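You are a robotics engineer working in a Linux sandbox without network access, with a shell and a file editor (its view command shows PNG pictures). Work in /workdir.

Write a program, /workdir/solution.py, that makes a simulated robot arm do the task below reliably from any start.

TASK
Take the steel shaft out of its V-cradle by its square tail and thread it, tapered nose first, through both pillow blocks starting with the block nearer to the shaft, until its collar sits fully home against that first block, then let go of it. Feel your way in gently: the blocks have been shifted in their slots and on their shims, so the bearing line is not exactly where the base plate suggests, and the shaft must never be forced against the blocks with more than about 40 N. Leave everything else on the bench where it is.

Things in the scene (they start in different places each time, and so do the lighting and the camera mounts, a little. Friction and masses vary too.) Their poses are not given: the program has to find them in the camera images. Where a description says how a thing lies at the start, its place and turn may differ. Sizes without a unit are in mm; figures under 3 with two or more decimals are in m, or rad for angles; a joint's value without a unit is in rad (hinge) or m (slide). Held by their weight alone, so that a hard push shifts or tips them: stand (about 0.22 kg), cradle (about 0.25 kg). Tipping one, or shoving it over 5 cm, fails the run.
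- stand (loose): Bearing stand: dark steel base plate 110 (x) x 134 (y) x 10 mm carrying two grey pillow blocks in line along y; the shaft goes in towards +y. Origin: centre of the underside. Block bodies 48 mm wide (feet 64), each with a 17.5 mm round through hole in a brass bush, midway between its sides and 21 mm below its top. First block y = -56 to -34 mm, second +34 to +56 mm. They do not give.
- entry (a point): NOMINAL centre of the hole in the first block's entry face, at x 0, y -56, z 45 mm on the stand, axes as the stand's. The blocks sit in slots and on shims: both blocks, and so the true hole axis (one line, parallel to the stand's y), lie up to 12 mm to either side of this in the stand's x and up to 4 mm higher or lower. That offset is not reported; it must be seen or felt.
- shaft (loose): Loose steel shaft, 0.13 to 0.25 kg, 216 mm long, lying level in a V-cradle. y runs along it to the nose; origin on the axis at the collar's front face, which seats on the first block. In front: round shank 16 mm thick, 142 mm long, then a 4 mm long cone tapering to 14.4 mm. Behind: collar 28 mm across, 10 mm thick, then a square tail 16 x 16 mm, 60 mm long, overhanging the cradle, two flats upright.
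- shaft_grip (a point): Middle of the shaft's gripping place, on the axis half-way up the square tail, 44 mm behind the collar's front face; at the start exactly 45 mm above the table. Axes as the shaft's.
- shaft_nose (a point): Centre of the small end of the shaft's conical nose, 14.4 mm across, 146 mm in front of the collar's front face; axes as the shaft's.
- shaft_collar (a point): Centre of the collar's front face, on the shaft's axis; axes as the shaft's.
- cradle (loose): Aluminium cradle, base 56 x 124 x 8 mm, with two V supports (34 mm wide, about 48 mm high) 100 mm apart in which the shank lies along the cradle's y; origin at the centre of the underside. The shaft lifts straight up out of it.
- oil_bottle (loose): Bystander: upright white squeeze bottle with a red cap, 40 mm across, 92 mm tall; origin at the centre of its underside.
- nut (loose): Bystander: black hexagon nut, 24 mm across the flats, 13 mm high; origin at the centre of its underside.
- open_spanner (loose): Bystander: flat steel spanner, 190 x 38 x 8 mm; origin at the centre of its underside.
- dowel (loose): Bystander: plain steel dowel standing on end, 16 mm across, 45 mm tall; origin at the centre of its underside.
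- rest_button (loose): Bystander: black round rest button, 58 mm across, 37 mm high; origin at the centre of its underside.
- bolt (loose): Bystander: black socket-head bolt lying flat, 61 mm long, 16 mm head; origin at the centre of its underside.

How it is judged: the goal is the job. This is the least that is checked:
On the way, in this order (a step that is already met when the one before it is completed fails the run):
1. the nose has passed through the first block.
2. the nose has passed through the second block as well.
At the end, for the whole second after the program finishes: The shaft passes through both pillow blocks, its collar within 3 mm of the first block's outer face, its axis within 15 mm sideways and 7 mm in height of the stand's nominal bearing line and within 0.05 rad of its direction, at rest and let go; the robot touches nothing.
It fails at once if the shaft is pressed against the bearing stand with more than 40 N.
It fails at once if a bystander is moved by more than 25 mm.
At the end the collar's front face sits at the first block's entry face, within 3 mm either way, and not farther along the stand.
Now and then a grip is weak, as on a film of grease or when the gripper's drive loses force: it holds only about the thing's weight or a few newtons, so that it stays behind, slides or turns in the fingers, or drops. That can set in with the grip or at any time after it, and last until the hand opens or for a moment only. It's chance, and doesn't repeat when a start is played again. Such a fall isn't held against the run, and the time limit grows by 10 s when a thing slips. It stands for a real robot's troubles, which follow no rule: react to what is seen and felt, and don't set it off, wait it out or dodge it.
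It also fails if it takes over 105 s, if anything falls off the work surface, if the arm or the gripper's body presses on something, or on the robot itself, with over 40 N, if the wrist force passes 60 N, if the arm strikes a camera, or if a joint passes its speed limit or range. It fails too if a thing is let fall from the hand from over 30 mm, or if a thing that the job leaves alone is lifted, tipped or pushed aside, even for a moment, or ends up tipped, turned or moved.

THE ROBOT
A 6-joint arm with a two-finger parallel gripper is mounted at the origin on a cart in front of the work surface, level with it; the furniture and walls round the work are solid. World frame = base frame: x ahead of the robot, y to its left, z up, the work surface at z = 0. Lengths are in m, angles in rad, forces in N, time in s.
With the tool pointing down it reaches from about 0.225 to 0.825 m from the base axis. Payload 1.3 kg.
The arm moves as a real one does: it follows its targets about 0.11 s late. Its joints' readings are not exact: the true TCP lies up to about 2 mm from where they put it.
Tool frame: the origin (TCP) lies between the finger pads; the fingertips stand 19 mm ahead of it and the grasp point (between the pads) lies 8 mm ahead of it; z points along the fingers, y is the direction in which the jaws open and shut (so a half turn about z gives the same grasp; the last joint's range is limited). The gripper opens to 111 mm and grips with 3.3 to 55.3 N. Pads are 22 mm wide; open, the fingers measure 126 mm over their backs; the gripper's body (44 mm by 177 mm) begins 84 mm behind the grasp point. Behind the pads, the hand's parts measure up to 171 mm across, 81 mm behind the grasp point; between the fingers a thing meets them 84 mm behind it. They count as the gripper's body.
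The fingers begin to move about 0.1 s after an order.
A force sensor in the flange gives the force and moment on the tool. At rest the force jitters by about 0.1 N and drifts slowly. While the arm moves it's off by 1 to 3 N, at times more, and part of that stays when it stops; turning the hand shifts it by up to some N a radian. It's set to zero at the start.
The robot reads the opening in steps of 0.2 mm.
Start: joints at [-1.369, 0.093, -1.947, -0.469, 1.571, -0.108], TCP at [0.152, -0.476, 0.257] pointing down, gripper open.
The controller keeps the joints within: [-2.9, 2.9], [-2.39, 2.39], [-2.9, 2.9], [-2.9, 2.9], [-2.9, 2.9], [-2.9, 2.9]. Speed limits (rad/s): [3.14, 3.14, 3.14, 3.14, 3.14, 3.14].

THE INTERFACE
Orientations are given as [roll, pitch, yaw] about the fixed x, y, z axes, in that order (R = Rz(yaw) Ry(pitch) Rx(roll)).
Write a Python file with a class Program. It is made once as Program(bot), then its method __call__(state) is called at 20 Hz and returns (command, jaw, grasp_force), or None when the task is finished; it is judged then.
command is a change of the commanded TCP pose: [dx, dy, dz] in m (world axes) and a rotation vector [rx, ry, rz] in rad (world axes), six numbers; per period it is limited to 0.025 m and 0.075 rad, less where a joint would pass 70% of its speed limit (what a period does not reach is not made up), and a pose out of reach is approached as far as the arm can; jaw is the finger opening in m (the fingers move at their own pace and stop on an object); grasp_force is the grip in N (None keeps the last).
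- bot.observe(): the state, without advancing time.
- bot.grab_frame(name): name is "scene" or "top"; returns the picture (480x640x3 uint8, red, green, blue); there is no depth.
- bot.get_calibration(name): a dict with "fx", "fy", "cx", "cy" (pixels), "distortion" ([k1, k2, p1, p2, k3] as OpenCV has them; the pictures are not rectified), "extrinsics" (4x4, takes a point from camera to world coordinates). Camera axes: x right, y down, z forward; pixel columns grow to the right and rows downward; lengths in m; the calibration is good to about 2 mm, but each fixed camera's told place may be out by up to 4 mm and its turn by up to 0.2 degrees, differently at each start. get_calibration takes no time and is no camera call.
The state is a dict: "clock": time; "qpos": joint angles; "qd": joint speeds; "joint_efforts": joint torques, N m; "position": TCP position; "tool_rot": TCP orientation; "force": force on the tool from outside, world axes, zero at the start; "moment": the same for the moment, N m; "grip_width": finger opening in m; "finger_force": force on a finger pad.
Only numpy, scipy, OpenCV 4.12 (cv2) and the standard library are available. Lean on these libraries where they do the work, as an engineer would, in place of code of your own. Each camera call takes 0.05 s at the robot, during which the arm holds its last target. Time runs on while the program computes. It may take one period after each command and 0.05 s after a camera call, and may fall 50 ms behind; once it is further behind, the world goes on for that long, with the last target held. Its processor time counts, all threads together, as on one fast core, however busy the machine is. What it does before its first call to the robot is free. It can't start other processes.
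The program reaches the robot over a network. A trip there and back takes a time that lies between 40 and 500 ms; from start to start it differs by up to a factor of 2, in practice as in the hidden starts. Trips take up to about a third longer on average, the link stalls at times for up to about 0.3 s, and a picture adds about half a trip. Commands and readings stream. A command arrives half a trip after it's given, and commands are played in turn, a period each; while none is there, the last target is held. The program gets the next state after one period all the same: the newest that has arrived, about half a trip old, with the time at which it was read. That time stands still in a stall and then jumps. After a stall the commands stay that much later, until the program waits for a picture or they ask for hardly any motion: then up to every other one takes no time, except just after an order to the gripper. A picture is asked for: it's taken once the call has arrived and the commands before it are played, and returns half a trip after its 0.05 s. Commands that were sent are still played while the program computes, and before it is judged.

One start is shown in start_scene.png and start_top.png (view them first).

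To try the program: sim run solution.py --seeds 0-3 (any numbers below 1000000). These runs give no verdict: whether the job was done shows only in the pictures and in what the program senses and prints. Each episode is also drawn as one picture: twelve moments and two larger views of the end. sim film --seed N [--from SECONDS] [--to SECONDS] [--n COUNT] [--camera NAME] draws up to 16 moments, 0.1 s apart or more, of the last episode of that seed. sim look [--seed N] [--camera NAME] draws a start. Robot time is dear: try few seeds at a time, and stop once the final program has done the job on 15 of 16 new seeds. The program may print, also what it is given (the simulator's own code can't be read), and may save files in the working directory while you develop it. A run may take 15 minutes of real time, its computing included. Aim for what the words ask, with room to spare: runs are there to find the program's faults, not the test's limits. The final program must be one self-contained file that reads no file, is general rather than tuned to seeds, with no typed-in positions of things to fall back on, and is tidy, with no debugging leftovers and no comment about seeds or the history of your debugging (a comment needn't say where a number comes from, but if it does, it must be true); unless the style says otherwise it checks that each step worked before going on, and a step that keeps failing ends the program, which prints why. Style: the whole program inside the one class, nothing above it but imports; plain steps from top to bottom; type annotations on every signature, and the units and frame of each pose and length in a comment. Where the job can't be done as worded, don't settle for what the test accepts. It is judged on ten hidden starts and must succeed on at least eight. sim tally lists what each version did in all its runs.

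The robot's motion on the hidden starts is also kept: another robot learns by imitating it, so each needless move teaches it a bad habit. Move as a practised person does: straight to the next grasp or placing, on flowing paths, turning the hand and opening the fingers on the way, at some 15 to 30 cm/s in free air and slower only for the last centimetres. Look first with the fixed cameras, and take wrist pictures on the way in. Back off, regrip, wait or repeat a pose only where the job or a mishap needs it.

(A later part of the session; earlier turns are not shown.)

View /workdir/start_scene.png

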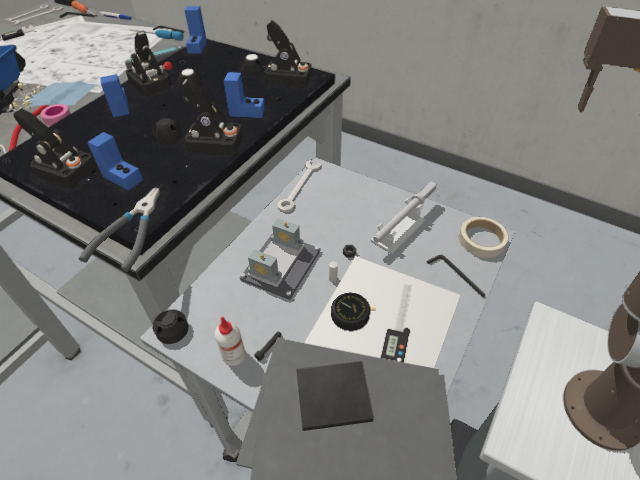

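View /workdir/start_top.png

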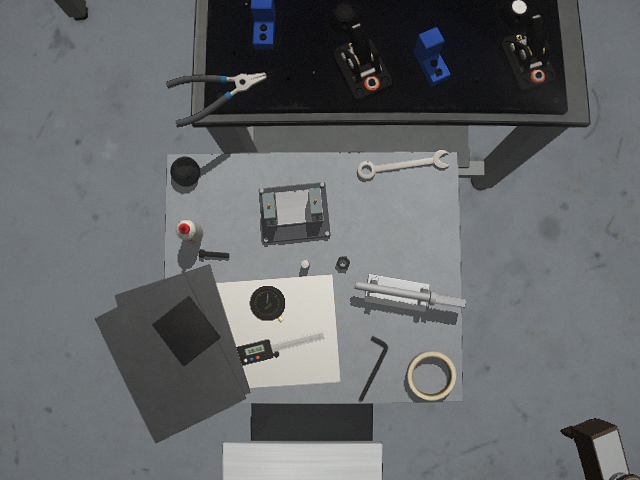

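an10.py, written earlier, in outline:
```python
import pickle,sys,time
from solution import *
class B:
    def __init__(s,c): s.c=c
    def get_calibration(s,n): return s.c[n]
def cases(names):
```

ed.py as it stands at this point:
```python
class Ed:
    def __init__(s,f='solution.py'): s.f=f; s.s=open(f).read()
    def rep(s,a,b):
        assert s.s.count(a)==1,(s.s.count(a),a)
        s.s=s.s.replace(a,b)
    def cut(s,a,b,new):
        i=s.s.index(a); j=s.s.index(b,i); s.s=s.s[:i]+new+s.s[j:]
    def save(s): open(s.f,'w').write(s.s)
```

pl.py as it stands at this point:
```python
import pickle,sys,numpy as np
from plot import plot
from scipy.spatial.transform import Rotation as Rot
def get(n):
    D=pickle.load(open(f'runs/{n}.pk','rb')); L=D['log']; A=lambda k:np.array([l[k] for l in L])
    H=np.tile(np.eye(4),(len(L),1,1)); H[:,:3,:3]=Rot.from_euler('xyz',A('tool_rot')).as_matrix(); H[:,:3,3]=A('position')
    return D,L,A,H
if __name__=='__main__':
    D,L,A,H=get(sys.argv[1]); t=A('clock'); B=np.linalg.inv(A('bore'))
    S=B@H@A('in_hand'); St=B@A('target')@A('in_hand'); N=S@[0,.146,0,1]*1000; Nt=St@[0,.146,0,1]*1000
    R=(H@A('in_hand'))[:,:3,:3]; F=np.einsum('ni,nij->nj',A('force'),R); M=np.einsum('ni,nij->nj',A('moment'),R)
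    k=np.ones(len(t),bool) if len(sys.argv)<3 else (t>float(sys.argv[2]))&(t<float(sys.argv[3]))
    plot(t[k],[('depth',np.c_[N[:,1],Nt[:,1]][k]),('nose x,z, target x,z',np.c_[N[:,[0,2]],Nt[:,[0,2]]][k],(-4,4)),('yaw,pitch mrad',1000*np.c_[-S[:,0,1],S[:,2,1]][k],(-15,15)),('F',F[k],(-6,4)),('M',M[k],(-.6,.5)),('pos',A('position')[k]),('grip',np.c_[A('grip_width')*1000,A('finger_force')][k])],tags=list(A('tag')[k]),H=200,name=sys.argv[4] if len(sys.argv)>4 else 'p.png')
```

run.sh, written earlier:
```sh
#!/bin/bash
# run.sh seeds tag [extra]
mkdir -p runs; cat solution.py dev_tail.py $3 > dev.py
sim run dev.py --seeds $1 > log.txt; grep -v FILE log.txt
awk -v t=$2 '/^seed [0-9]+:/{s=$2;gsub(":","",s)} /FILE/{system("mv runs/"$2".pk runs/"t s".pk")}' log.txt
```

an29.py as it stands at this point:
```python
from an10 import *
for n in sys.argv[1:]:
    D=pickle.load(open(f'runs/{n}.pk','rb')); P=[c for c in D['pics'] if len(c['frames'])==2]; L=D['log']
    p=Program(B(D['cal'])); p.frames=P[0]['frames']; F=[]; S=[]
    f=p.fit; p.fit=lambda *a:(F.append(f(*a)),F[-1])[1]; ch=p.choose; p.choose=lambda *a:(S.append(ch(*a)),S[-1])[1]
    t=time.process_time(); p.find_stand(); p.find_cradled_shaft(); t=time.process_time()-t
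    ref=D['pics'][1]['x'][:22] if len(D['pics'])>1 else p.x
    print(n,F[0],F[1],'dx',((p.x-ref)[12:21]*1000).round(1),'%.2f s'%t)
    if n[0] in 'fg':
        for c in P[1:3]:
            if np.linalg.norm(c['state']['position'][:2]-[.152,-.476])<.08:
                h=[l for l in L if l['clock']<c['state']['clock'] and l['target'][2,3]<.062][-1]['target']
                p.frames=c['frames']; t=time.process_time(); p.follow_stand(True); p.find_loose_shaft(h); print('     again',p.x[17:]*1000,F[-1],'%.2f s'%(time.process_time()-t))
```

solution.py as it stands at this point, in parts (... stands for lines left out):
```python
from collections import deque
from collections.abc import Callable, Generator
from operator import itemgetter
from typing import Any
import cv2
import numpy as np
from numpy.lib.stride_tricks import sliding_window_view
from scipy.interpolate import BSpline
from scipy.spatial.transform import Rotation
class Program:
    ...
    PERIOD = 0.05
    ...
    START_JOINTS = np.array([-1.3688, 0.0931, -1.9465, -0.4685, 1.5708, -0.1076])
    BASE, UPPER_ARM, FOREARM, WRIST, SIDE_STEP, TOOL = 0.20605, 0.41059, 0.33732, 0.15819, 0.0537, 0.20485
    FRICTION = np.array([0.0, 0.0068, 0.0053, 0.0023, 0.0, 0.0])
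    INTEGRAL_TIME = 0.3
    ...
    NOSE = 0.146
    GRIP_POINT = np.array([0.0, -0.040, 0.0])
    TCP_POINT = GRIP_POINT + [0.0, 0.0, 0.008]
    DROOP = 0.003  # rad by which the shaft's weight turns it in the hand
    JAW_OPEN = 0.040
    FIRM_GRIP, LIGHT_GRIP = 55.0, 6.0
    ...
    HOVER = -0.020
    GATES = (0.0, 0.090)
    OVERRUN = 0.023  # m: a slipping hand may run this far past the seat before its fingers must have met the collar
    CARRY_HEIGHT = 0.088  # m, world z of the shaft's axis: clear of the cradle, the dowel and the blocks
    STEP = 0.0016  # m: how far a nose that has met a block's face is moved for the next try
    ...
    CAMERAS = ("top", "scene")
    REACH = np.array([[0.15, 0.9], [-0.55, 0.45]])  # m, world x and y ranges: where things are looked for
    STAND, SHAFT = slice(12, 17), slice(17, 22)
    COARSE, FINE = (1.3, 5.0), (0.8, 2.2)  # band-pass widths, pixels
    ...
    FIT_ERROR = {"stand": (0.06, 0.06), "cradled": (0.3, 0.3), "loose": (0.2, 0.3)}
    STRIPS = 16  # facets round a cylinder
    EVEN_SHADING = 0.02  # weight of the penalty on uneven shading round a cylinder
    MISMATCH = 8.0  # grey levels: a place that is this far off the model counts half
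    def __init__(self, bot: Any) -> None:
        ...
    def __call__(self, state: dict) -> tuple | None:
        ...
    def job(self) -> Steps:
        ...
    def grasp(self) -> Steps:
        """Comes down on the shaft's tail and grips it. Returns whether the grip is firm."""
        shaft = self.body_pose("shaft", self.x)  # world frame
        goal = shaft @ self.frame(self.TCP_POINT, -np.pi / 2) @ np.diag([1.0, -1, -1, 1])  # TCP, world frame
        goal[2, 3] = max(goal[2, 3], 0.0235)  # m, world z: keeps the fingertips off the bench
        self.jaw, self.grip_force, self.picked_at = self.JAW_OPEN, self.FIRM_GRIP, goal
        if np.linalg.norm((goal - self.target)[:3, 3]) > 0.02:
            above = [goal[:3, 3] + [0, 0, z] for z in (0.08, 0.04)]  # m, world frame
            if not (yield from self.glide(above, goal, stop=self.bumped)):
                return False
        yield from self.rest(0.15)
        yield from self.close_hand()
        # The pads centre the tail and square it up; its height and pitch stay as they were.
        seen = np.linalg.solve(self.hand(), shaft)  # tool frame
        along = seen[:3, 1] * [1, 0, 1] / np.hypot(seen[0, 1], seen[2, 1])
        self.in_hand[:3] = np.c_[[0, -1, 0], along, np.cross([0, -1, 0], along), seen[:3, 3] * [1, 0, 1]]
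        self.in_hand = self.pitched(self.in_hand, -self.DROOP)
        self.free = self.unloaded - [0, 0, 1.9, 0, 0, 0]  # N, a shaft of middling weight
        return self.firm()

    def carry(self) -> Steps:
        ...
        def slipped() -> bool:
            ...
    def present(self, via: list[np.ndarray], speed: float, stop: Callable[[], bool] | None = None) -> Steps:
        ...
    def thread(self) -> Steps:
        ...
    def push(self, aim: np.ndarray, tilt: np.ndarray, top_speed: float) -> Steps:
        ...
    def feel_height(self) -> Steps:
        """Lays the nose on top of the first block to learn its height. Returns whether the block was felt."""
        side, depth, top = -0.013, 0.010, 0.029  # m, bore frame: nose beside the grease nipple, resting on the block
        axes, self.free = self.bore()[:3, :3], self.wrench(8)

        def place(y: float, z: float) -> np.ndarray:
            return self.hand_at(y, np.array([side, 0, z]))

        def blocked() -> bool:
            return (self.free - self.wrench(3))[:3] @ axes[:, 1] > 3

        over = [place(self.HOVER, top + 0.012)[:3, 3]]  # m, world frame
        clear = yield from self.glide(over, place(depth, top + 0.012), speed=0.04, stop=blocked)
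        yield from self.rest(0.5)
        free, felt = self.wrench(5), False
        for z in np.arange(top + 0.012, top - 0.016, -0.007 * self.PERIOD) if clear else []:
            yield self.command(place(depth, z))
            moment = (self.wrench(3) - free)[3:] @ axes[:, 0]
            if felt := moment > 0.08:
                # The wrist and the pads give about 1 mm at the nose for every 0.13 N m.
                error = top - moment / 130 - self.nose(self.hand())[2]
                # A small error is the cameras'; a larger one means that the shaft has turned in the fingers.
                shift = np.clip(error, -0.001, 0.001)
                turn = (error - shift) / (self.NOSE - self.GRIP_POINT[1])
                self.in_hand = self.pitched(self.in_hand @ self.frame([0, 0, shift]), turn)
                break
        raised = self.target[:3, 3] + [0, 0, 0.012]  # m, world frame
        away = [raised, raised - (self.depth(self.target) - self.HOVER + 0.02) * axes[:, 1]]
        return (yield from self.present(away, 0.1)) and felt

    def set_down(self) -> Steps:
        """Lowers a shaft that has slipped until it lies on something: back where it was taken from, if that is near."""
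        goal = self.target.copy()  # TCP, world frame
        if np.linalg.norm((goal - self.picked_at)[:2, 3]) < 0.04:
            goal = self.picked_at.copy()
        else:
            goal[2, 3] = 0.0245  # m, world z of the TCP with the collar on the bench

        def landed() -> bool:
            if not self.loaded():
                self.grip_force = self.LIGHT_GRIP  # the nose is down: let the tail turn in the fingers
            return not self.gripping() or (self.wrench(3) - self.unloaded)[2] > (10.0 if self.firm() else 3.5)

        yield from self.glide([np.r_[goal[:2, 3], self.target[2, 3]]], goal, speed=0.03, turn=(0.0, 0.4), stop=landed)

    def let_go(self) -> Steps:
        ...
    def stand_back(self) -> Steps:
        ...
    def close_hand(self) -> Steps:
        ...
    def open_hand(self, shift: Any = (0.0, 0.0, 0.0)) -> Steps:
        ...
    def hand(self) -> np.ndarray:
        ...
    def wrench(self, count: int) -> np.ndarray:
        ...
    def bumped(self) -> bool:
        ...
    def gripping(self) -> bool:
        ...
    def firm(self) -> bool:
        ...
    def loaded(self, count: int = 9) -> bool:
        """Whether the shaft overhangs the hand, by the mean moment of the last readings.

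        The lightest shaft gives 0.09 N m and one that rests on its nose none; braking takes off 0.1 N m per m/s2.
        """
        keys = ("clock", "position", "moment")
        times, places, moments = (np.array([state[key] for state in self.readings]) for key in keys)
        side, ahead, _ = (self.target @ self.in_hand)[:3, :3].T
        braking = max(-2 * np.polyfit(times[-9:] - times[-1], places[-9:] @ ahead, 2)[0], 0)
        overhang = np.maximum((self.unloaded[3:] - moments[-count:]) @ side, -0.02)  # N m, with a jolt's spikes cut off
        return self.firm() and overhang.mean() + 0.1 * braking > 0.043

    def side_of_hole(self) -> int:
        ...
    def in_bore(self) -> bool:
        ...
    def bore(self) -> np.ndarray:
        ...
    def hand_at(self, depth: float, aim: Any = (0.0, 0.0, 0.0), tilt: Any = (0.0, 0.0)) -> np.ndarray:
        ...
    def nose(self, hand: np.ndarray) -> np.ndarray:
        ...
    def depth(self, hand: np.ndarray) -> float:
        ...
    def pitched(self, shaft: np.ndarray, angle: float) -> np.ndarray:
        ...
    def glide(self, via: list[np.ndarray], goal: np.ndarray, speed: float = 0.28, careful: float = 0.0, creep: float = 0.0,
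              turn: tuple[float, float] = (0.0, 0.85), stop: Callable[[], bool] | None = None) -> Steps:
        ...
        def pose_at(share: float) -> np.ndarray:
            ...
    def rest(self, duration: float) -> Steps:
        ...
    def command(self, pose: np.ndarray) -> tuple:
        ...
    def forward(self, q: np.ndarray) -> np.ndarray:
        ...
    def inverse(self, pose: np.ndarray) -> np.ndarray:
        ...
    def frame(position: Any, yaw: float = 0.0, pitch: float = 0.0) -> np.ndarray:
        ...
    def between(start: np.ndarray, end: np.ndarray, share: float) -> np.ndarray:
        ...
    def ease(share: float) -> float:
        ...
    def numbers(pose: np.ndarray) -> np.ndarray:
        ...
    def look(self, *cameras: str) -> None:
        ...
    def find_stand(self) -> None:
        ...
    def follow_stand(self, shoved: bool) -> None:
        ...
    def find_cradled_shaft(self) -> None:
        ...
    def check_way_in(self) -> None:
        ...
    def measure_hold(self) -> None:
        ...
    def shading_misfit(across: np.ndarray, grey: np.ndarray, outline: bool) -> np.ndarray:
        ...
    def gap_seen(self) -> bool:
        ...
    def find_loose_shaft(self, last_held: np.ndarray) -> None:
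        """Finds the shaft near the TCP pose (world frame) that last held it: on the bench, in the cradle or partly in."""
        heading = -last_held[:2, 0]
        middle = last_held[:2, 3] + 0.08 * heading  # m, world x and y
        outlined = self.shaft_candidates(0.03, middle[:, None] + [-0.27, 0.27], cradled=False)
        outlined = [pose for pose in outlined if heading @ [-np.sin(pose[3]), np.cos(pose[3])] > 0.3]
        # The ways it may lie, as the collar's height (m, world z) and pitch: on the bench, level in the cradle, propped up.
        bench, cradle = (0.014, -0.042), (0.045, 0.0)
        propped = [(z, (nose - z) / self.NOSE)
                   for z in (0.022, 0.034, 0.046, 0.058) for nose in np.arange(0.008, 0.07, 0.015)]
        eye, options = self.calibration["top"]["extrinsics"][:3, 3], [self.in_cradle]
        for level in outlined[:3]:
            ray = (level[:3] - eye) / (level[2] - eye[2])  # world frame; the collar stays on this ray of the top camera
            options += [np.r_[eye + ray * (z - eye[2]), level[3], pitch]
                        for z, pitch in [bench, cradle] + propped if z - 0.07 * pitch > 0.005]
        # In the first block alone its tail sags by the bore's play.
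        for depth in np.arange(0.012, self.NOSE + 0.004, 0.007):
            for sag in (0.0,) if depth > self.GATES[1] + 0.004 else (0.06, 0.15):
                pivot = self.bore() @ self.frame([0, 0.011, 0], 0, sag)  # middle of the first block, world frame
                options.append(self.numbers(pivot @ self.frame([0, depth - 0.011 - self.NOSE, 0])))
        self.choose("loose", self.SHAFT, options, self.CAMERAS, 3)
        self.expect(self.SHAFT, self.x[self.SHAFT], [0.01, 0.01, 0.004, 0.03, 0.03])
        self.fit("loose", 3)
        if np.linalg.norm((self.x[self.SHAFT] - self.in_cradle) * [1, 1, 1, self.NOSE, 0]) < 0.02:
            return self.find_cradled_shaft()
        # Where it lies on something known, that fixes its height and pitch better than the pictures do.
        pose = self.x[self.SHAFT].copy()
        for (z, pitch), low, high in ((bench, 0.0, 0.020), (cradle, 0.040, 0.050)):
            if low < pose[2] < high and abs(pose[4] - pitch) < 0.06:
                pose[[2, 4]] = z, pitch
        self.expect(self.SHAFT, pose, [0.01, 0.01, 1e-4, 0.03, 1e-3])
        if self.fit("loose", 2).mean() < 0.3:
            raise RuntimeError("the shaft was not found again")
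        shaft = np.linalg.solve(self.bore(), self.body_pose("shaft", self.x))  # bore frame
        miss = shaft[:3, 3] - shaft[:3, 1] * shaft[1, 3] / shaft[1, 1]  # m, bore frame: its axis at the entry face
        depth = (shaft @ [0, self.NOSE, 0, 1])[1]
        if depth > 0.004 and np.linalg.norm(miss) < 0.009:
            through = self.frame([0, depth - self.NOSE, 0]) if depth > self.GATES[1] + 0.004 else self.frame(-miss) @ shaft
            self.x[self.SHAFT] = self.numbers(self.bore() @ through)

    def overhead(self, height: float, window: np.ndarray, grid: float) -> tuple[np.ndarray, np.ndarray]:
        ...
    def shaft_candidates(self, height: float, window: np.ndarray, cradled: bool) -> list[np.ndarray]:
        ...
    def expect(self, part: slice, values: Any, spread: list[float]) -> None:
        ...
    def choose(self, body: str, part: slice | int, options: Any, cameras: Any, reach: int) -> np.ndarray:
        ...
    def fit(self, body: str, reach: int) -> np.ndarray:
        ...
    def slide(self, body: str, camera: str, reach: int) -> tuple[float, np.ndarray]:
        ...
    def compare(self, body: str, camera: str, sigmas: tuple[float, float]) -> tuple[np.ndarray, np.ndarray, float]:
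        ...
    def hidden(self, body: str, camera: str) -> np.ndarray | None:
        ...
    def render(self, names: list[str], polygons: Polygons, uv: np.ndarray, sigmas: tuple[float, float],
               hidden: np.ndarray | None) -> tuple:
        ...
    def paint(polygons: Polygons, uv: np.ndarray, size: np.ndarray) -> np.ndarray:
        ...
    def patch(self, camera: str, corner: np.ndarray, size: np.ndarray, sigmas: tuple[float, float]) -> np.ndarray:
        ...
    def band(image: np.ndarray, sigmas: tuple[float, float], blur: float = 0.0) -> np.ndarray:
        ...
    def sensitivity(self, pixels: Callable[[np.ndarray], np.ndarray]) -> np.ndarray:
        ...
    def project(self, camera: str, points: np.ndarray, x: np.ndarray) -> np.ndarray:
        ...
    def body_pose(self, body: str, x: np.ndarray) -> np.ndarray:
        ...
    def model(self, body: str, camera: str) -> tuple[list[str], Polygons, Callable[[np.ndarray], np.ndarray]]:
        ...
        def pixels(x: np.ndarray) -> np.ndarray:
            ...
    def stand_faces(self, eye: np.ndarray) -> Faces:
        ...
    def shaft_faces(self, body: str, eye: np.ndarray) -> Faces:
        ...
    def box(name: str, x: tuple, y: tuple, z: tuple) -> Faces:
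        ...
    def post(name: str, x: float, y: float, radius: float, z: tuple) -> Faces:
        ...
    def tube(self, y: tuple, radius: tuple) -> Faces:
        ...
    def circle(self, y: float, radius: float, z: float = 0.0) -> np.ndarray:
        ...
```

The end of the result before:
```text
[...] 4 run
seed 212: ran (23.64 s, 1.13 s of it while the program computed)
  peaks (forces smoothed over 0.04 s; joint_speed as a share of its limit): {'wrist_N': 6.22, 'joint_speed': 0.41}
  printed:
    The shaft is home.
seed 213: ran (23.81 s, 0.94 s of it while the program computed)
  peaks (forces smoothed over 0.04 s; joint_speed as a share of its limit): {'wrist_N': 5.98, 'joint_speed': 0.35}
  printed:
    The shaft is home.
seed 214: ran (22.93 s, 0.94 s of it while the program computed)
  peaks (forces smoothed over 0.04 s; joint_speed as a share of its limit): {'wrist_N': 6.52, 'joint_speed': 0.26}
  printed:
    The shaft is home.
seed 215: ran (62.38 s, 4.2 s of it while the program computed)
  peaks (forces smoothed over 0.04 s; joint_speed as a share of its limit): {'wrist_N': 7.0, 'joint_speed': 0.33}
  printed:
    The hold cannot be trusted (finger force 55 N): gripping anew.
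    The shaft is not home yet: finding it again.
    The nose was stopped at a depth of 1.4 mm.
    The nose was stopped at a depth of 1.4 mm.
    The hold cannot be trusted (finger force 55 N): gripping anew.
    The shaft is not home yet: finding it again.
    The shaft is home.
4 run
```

```bash
cd /workdir && sim film --seed 215 --from 4.4 --to 10.4 --n 16 --camera scene; cp $(ls -t pics/part*215* | head -1) a.png; sim film --seed 215 --from 17 --to 41 --n 16 --camera scene; cp $(ls -t pics/part*215* | head -1) b.png; python3 - <<'E'
import cv2,numpy as np
o=[]
for f in 'ab':
    im=cv2.imread(f+'.png'); c=[]
    for r in range(4):
        for k in range(4):
            x=cv2.resize(im[r*225+40:r*225+150,k*300+90:k*300+230],None,fx=3,fy=3,interpolation=cv2.INTER_CUBIC); x[:14,:80]=im[r*225:r*225+14,k*300:k*300+80]; c.append(x)
    cv2.imwrite(f+'2.png',np.vstack([np.hstack(c[i:i+4]) for i in range(0,16,4)]))
E
sim tally | tail -1
```

View /workdir/a2.png

View /workdir/b2.png

```text
picture: /workdir/pics/part_1_215.png
picture: /workdir/pics/part_2_215.png
version 14, solution.py as it stands: 8 runs, on seeds 208-215; peak wrist force 7 N, highest fall 0 mm, largest shift of a thing to be left alone 15 mm
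```

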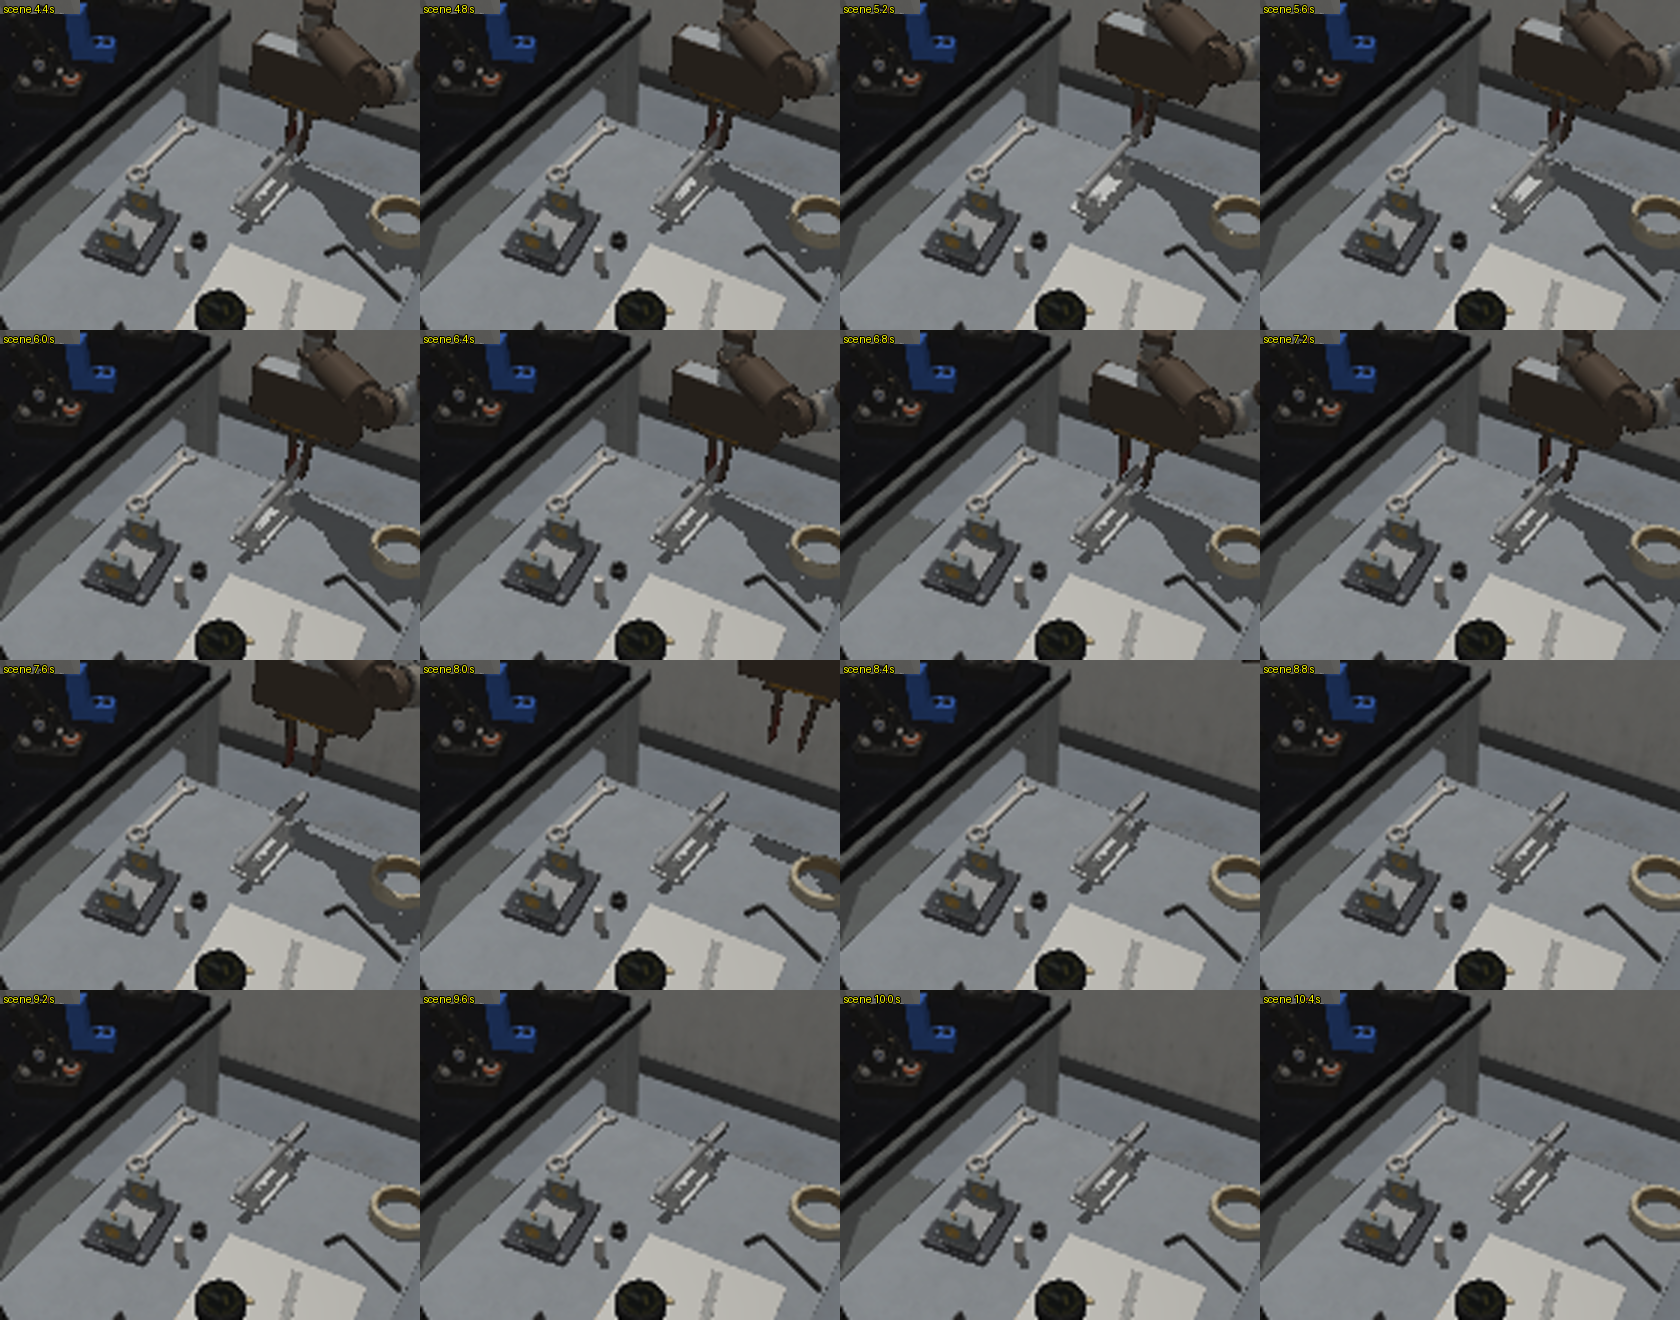

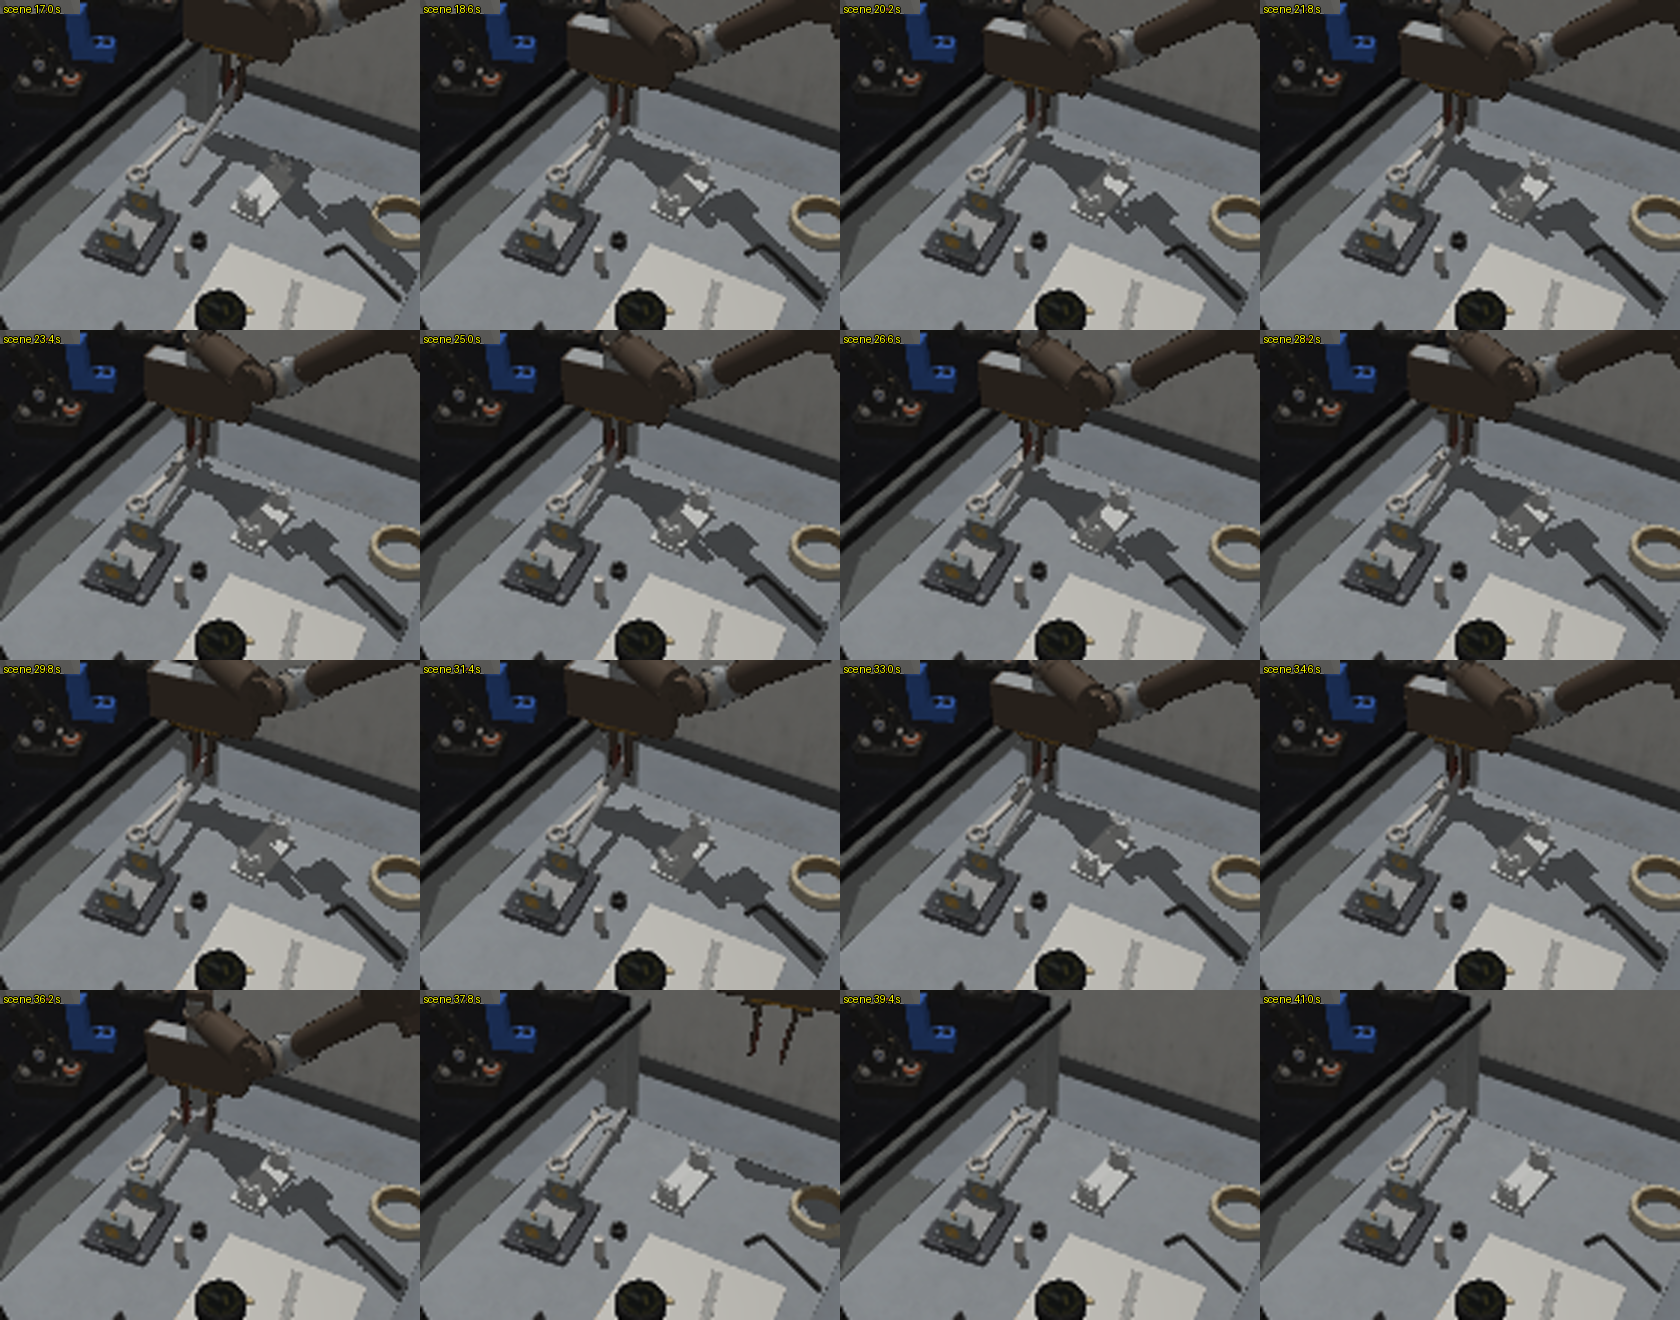

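```bash
cd /workdir && f(){ sim film --seed 215 --from $1 --to $2 --n 2 --camera $3 | awk '{print $2}'; }; cp $(f 0.5 11 scene) a.png; cp $(f 17 20.2 scene) b.png; cp $(f 11 40 top) c.png;  cp $(f 0.5 62 top) d.png; python3 - <<'E'
import cv2,numpy as np
I=[cv2.imread(f+'.png') for f in 'abcd']; print(I[0].shape)
rows=[]
for im,(x0,y0,x1,y1) in zip(I,[(.3,.2,.8,.65)]*2+[(.27,.28,.77,.73)]*2):
    h,w=im.shape[0],im.shape[1]//2
    if w/h>1.5: w=int(h*4/3)
    rows.append(np.hstack([cv2.resize(im[int(y0*h):int(y1*h),k*w+int(x0*w):k*w+int(x1*w)],(800,500),interpolation=cv2.INTER_CUBIC) for k in (0,1)]))
cv2.imwrite('m.png',np.vstack(rows))
E
```

View /workdir/m.png

```text
(450, 1200, 3)
```

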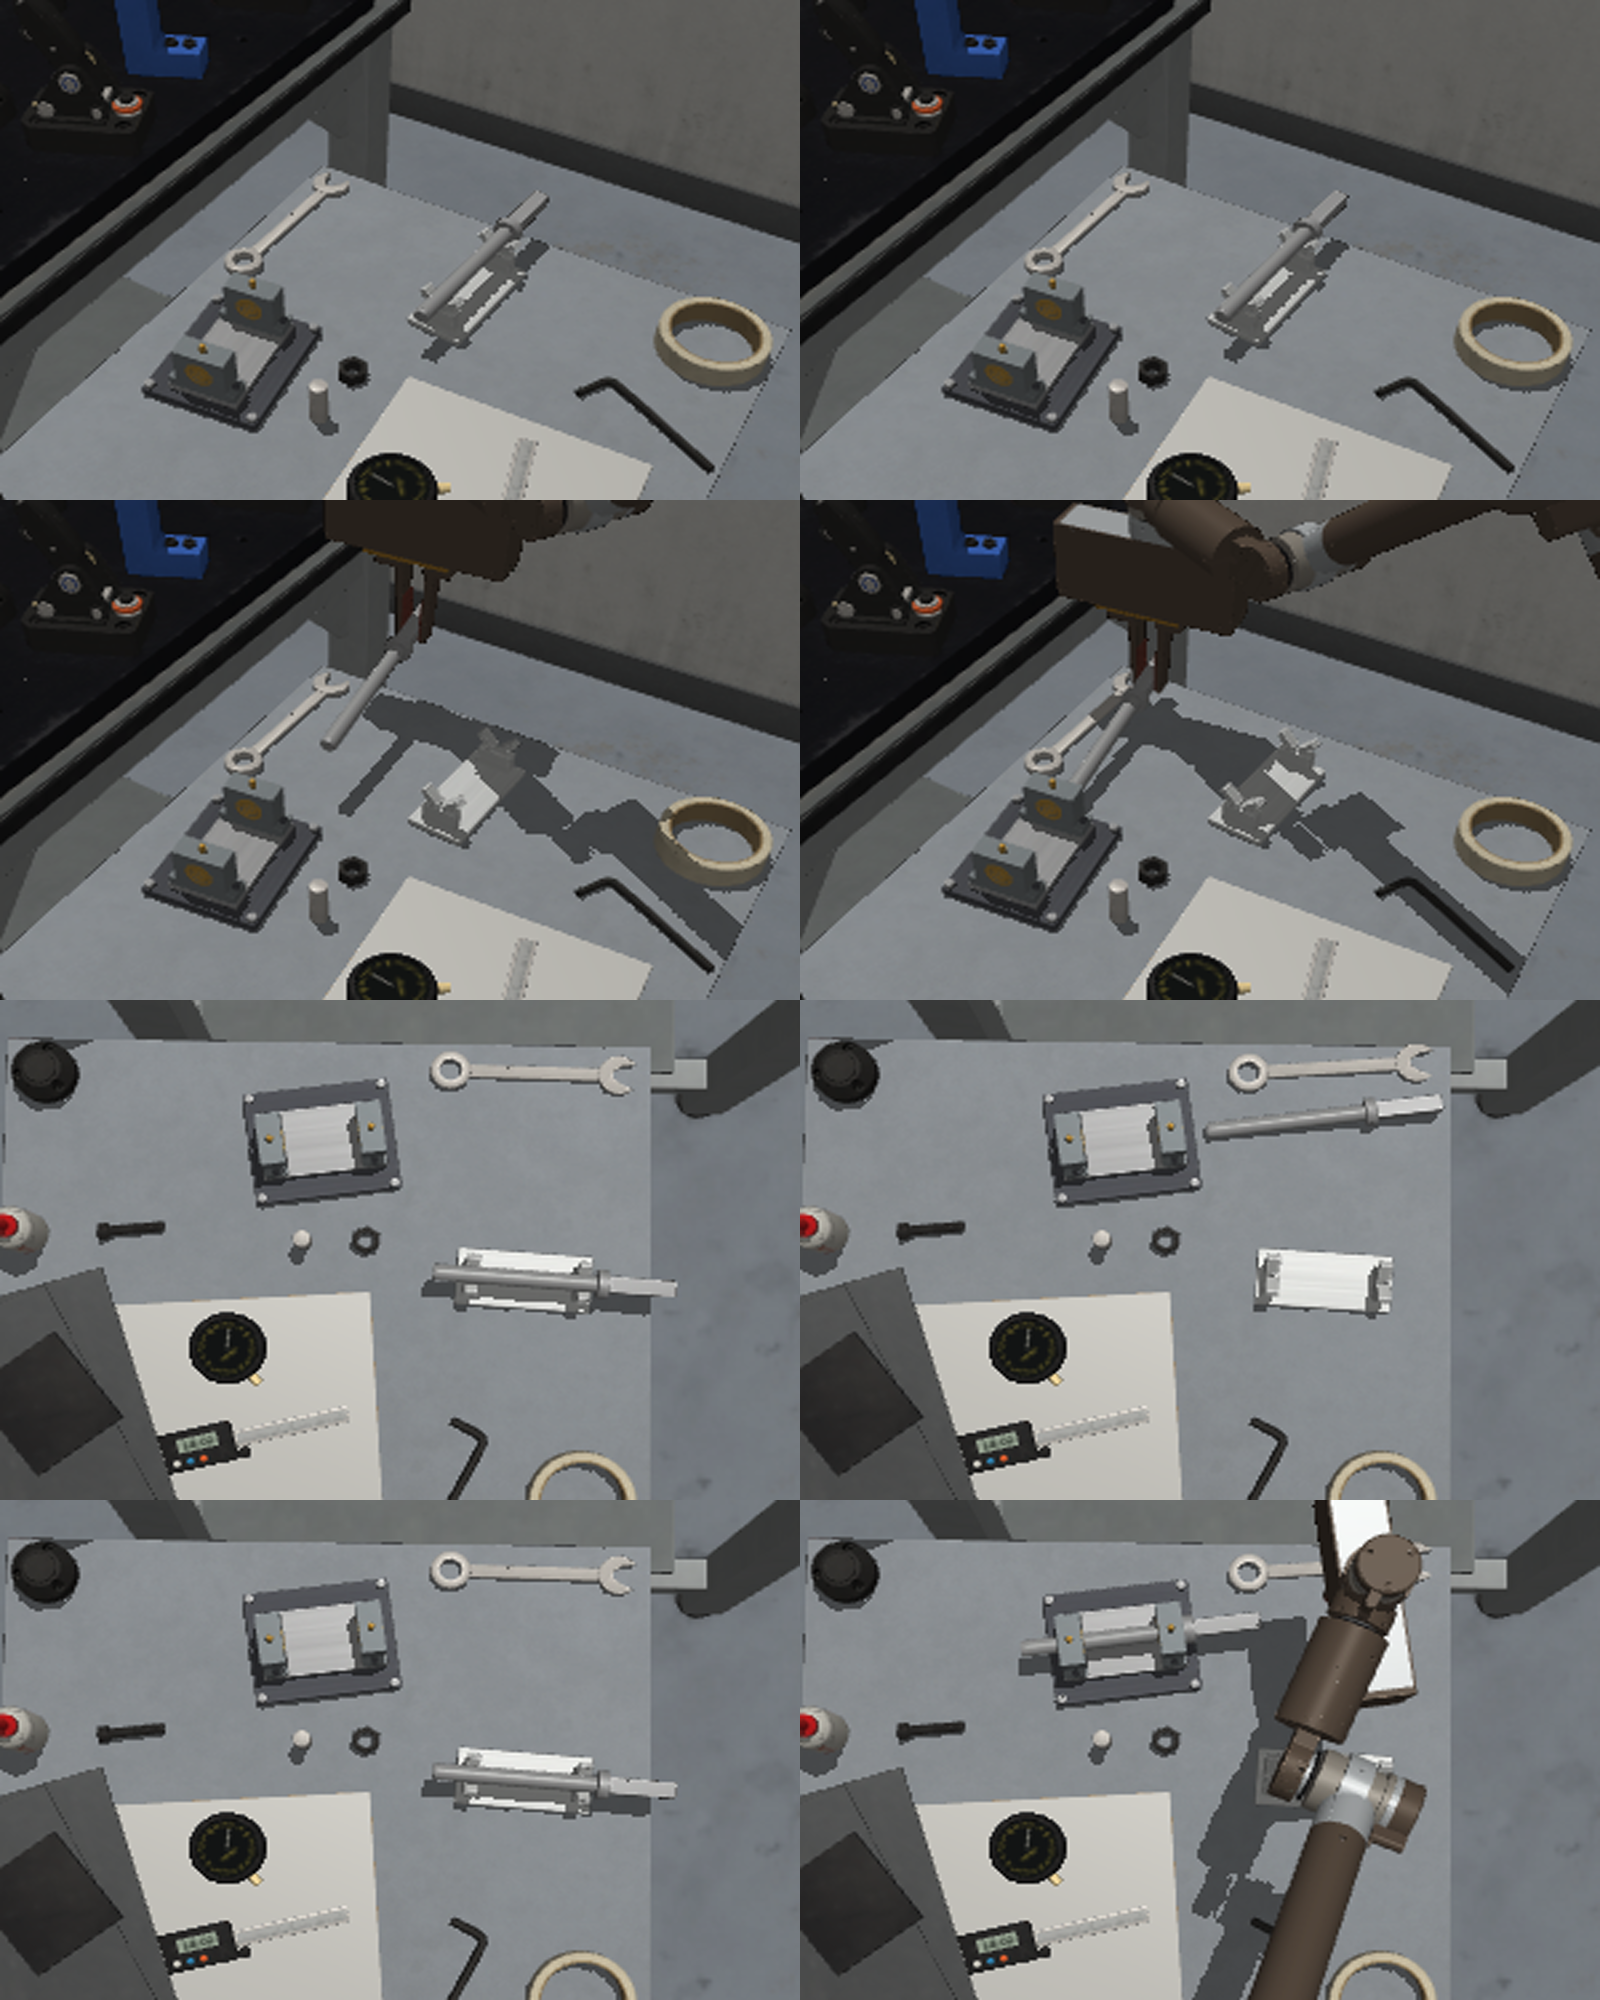

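```bash
cd /workdir && export OMP_NUM_THREADS=1 OPENBLAS_NUM_THREADS=1 && cat > an37.py <<'E'
from an10 import *
from multiprocessing import Pool
def one(n):
    D=pickle.load(open(f'runs/{n}.pk','rb')); p=Program(B(D['cal'])); p.frames=D['pics'][0]['frames']
    p.find_stand(); p.find_cradled_shaft(); x0=p.x[17:].copy()
    h=p.body_pose('shaft',p.x)@p.frame(p.TCP_POINT,-np.pi/2)@np.diag([1.,-1,-1,1])
    try: p.find_loose_shaft(h)
    except RuntimeError as e: return n,str(e)
    return n,((p.x[17:]-x0)*1000).round(1)
N=['c%d'%i for i in range(16)]+'d16 d17 f18 f19 f20 f21 f22 f23 g24 g25 g26 i27 i28 j201'.split()
with Pool(4) as P:
    R=P.map(one,N)
print(len(R),'cases; off:',[r for r in R if isinstance(r[1],str) or abs(r[1][[2,4]]).max()>1.5 or abs(r[1][:2]).max()>1.5])
E
python3 an37.py; python3 - <<'E'
from ed import Ed
e=Ed()
e.rep('''        if np.linalg.norm((self.x[self.SHAFT] - self.in_cradle) * [1, 1, 1, self.NOSE, 0]) < 0.02:
            return self.find_cradled_shaft()
''','''        # If from above it covers its old place, it is back in the cradle, which the pictures fix far better.
        now, then = (self.frame(pose[:3], *pose[3:]) @ [[0, 0], [0, self.NOSE], [0, 0], [1, 1]]
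                     for pose in (self.x[self.SHAFT], self.in_cradle))  # collar and nose, m, world frame
        if abs(self.project("top", now[:3].T, self.x) - self.project("top", then[:3].T, self.x)).max() < 8:
            return self.find_cradled_shaft()
''')
e.rep("goal[2, 3] = max(goal[2, 3], 0.0235)  # m, world z: keeps the fingertips off the bench","goal[2, 3] = max(goal[2, 3], 0.029)  # m, world z: keeps the fingertips above flat things on the bench")
e.rep("goal[2, 3] = 0.0245  # m, world z of the TCP with the collar on the bench","goal[2, 3] = 0.031  # m, world z: the collar just off the bench, the fingertips above flat things on it")
e.rep('''        over = [place(self.HOVER, top + 0.012)[:3, 3]]  # m, world frame
        clear = yield from self.glide(over, place(depth, top + 0.012), speed=0.04, stop=blocked)
''','''        over = [place(self.HOVER, top + 0.028)[:3, 3]] * 2  # m, world frame: high enough for a nose that has sunk
        clear = yield from self.glide(over, place(depth, top + 0.028), speed=0.05, stop=blocked)
''')
e.rep("np.arange(top + 0.012, top - 0.016,","np.arange(top + 0.028, top - 0.016,")
e.save()
E
python3 an37.py; python3 an29.py f18 f19 f20 f21 f22 f23 g24 g26 h25 | grep again
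```

```text
30 cases; off: []
30 cases; off: []
     again [ 418.42 -280.94   45.   -553.5     0.03] [0.74 0.5 ] 2.94 s
     again [ 576.45 -193.48   25.18 -362.84 -127.91] [0.75 0.66] 2.27 s
     again [ 422.34 -281.92   45.   -353.13    0.06] [0.52 0.51] 2.84 s
     again [ 621.09  -62.03   42.97 -157.34  114.23] [0.75 0.82] 2.08 s
     again [ 655.28 -243.09   13.99   69.69  -42.06] [0.88 0.77] 1.81 s
     again [ 468.5  -257.9    44.99   68.09   -0.12] [0.71 0.6 ] 2.80 s
     again [ 570.52 -227.5    14.    -16.89  -42.01] [0.82 0.68] 1.81 s
     again [ 559.67 -230.85   14.    270.4   -41.98] [0.91 0.82] 2.32 s
     again [ 559.6  -230.81   14.    270.39  -41.99] [0.92 0.82] 1.96 s
     again [ 681.69 -140.     13.99   79.41  -42.12] [0.9  0.81] 2.70 s
```

```bash
cd /workdir && export OMP_NUM_THREADS=1 OPENBLAS_NUM_THREADS=1; t(){ echo "$2" > plan.txt; ./run.sh $1 $3 dev_fault.py | grep -v -e drawn -e '1 run'; sim tally | grep dev.py | tail -1; }
t 215 '("True",3.3,9999,1)' k
t 215 '("s.tag==\"push\" and s.depth(s.target)>-.016",8,9999,0)' l
cat > dev_low.py <<'E'
_g=Program.grasp
def _g2(s):
    r=yield from _g(s); s.in_hand=s.pitched(s.in_hand,.11); return r
Program.grasp=_g2
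E
./run.sh 212 m dev_low.py | grep -v drawn; cp solution.py new.py; sed -i 's/^        if abs(self.project("top", now.*/        print("   loose fit",(self.x[17:]-self.in_cradle)*1000)\n&/' new.py; sed 's/^from an10 import \*/from an10 import *\nfrom new import Program/; s/^N=.*/N=["k215"]/' an37.py > an38.py; python3 an38.py
```

```text
seed 215: ran (32.4 s, 1.61 s of it while the program computed)
  peaks (forces smoothed over 0.04 s; joint_speed as a share of its limit): {'wrist_N': 4.73, 'joint_speed': 0.33}
  printed:
    PLAN ('True', 3.3, 9999, 1)
    3.7 WEAK
    4.2 grasp -> True
    5.0 present -> False
    5.0 carry -> False
    The hold cannot be trusted (finger force 55 N): gripping anew.
    6.4 set_down -> None
    The shaft is not home yet: finding it again.
    9.5 stand_back -> None
       again [ 495.09 -263.45   45.    -65.49    0.02] [0.59 0.56]
    14.6 grasp -> True
       held [1.51]
    18.2 present -> True
    18.2 carry -> True
    28.6 push -> 146.21
    28.6 thread -> True
    30.5 let_go -> None
       gap False [0.54 0.5  0.47 0.45 0.43 0.42 0.41 0.4 ]
    The shaft is home.
version 15, dev.py: 1 runs, on seeds 215; peak wrist force 5 N, highest fall 0 mm, largest shift of a thing to be left alone 5 mm
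seed 215: ran (37.08 s, 1.62 s of it while the program computed)
  peaks (forces smoothed over 0.04 s; joint_speed as a share of its limit): {'wrist_N': 7.04, 'joint_speed': 0.3}
  printed:
    PLAN ('s.tag=="push" and s.depth(s.target)>-.016', 8, 9999, 0)
    4.4 grasp -> True
       held [2.11]
    8.0 present -> True
    8.0 carry -> True
    8.6 WEAK
    8.8 push -> -16.89
    The nose was stopped at a depth of -16.9 mm.
       side 0
    9.7 thread -> False
    The hold cannot be trusted (finger force 8 N): gripping anew.
    10.7 set_down -> None
    The shaft is not home yet: finding it again.
    14.5 stand_back -> None
       again [ 662.41 -240.03   14.    123.18  -41.99] [0.73 0.5 ]
    20.0 grasp -> True
       held [2.71]
    22.5 present -> True
    22.5 carry -> True
    33.0 push -> 146.36
    33.0 thread -> True
    35.0 let_go -> None
       gap False [0.55 0.51 0.49 0.47 0.45 0.44 0.42 0.42]
    The shaft is home.
version 15, dev.py: 2 runs, on seeds 215; peak wrist force 7 N, highest fall 2 mm, largest shift of a thing to be left alone 5 mm
seed 212: ran (79.52 s, 6.0 s of it while the program computed)
  peaks (forces smoothed over 0.04 s; joint_speed as a share of its limit): {'wrist_N': 2.74, 'joint_speed': 0.41}
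  printed:
    4.2 grasp -> True
    6.4 present -> False
    6.4 carry -> False
    The hold cannot be trusted (finger force 55 N): gripping anew.
    7.5 set_down -> None
    The shaft is not home yet: finding it again.
    11.3 stand_back -> None
       again [ 617.78 -192.77   14.    114.31  -41.95] [0.76 0.82]
    16.8 grasp -> True
    19.1 present -> False
    19.1 carry -> False
    The hold cannot be trusted (finger force 55 N): gripping anew.
    20.9 set_down -> None
    The shaft is not home yet: finding it again.
    24.7 stand_back -> None
       again [ 617.08 -191.73   14.    121.14  -41.97] [0.76 0.84]
    30.8 grasp -> True
    32.7 present -> False
    32.7 carry -> False
    The hold cannot be trusted (finger force 55 N): gripping anew.
    34.4 set_down -> None
    The shaft is not home yet: finding it again.
    38.2 stand_back -> None
       again [ 616.57 -191.82   14.    119.9   -42.  ] [0.76 0.84]
    43.6 grasp -> True
    45.8 present -> False
    45.8 carry -> False
    The hold cannot be trusted (finger force 55 N): gripping anew.
    47.5 set_down -> None
    The shaft is not home yet: finding it again.
    51.3 stand_back -> None
       again [ 616.05 -192.05   14.01  119.45  -41.89] [0.76 0.84]
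    56.8 grasp -> True
    58.5 present -> False
    58.5 carry -> False
    The hold cannot be trusted (finger force 55 N): gripping anew.
    60.1 set_down -> None
    The shaft is not home yet: finding it again.
    63.9 stand_back -> None
       again [ 614.89 -192.38   14.01  119.24  -41.93] [0.76 0.84]
    69.3 grasp -> True
    71.1 present -> False
    71.1 carry -> False
    The hold cannot be trusted (finger force 55 N): gripping anew.
    72.8 set_down -> None
    The shaft is not home yet: finding it again.
    76.6 stand_back -> None
       again [ 613.8  -193.9    14.    118.96  -41.99] [0.76 0.84]
    Stopped: the shaft could not be brought home in six grasps
1 run
   loose fit [-0.1   0.78  0.36  0.38  9.19]
1 cases; off: []
```

```bash
cd /workdir && export OMP_NUM_THREADS=1 OPENBLAS_NUM_THREADS=1; python3 - <<'E'
from pl import *
for n in ['m212','f19','f21','f23','h24','h25','l215','g26','f22']:
    D,L,A,H=get(n); t=A('clock'); tag=A('tag'); side=H[:,:3,1]*-1; M=(A('moment')*side).sum(1); pitch=np.arcsin(-H[:,2,0]); w=A('grip_width')
    v=np.linalg.norm(A('qd'),axis=1); e=(w>.035)&(v<.25)&(A('position')[:,2]<.07)&(tag!='let_go')
    c=np.polyfit(pitch[e],M[e],1); U=(A('unloaded')[:,3:]*side).sum(1)
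    k=(tag=='present')&(A('position')[:,2]>.045)&(w<.025); s=np.where(np.diff(k.astype(int))<0)[0]
    print(n,'empty: slope %.2f over %.3f..%.3f'%(c[0],pitch[e].min(),pitch[e].max()),[ '%.3f:%.3f'%(pitch[i],(U-M)[i-8:i].mean()) for i in s[:3]])
E
```

```text
m212 empty: slope -0.62 over -0.108..0.004 ['-0.102:0.005', '-0.106:0.040', '-0.103:0.037']
f19 empty: slope -0.56 over -0.124..0.004 ['-0.008:-0.064', '0.002:0.245']
f21 empty: slope -0.56 over 0.000..0.118 ['-0.000:0.141']
f23 empty: slope -0.66 over -0.042..0.133 ['0.001:-0.074', '0.045:0.231', '0.003:0.187']
h24 empty: slope -0.66 over -0.041..0.002 ['-0.005:0.080', '0.001:0.129']
h25 empty: slope -0.75 over -0.042..0.004 ['0.002:0.096', '0.002:0.128']
l215 empty: slope -0.74 over -0.043..0.003 ['0.002:0.157', '0.003:0.197']
g26 empty: slope -3.82 over -0.043..0.004 ['-0.009:0.155', '-0.002:0.378', '-0.000:0.382']
f22 empty: slope -5.60 over -0.044..0.002 ['0.002:0.099', '-0.004:0.521']
```

```bash
cd /workdir && export OMP_NUM_THREADS=1 OPENBLAS_NUM_THREADS=1; python3 - <<'E'
from ed import Ed
e=Ed()
e.rep('''        overhang = np.maximum((self.unloaded[3:] - moments[-count:]) @ side, -0.02)  # N m, with a jolt's spikes cut off
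''','''        own = 0.62 * (self.picked_at - self.hand())[2, 0]  # N m, from the hand's weight as it has tilted since the grasp
        overhang = np.maximum((self.unloaded[3:] - moments[-count:]) @ side - own, -0.02)  # a jolt's spikes cut off
''')
e.save()
e=Ed('dev_low.py'); e.rep("s.in_hand=s.pitched(s.in_hand,.11); return r","s.in_hand=s.pitched(s.in_hand,0 if hasattr(s,'once') else .11); s.once=1; return r"); e.save()
E
awk 'length>124{print FNR": "length}' solution.py; ./run.sh 212 m dev_low.py | grep -v drawn; sim tally | grep dev.py | tail -1
```

```text
seed 212: ran (36.02 s, 0.92 s of it while the program computed)
  peaks (forces smoothed over 0.04 s; joint_speed as a share of its limit): {'wrist_N': 6.23, 'joint_speed': 0.41}
  printed:
    4.3 grasp -> True
       held [-3.3]
    8.3 present -> True
    8.3 carry -> True
    12.0 push -> -0.3
    The nose was stopped at a depth of -0.3 mm.
       side 0
       held [2.9]
    21.5 present -> True
    21.5 feel_height -> True
    32.0 push -> 144.84
    32.0 thread -> True
    33.9 let_go -> None
       gap False [0.34 0.37 0.33 0.27 0.21 0.16 0.13 0.11]
    The shaft is home.
1 run
version 17, dev.py: 1 runs, on seeds 212; peak wrist force 6 N, highest fall 0 mm, largest shift of a thing to be left alone 5 mm
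```

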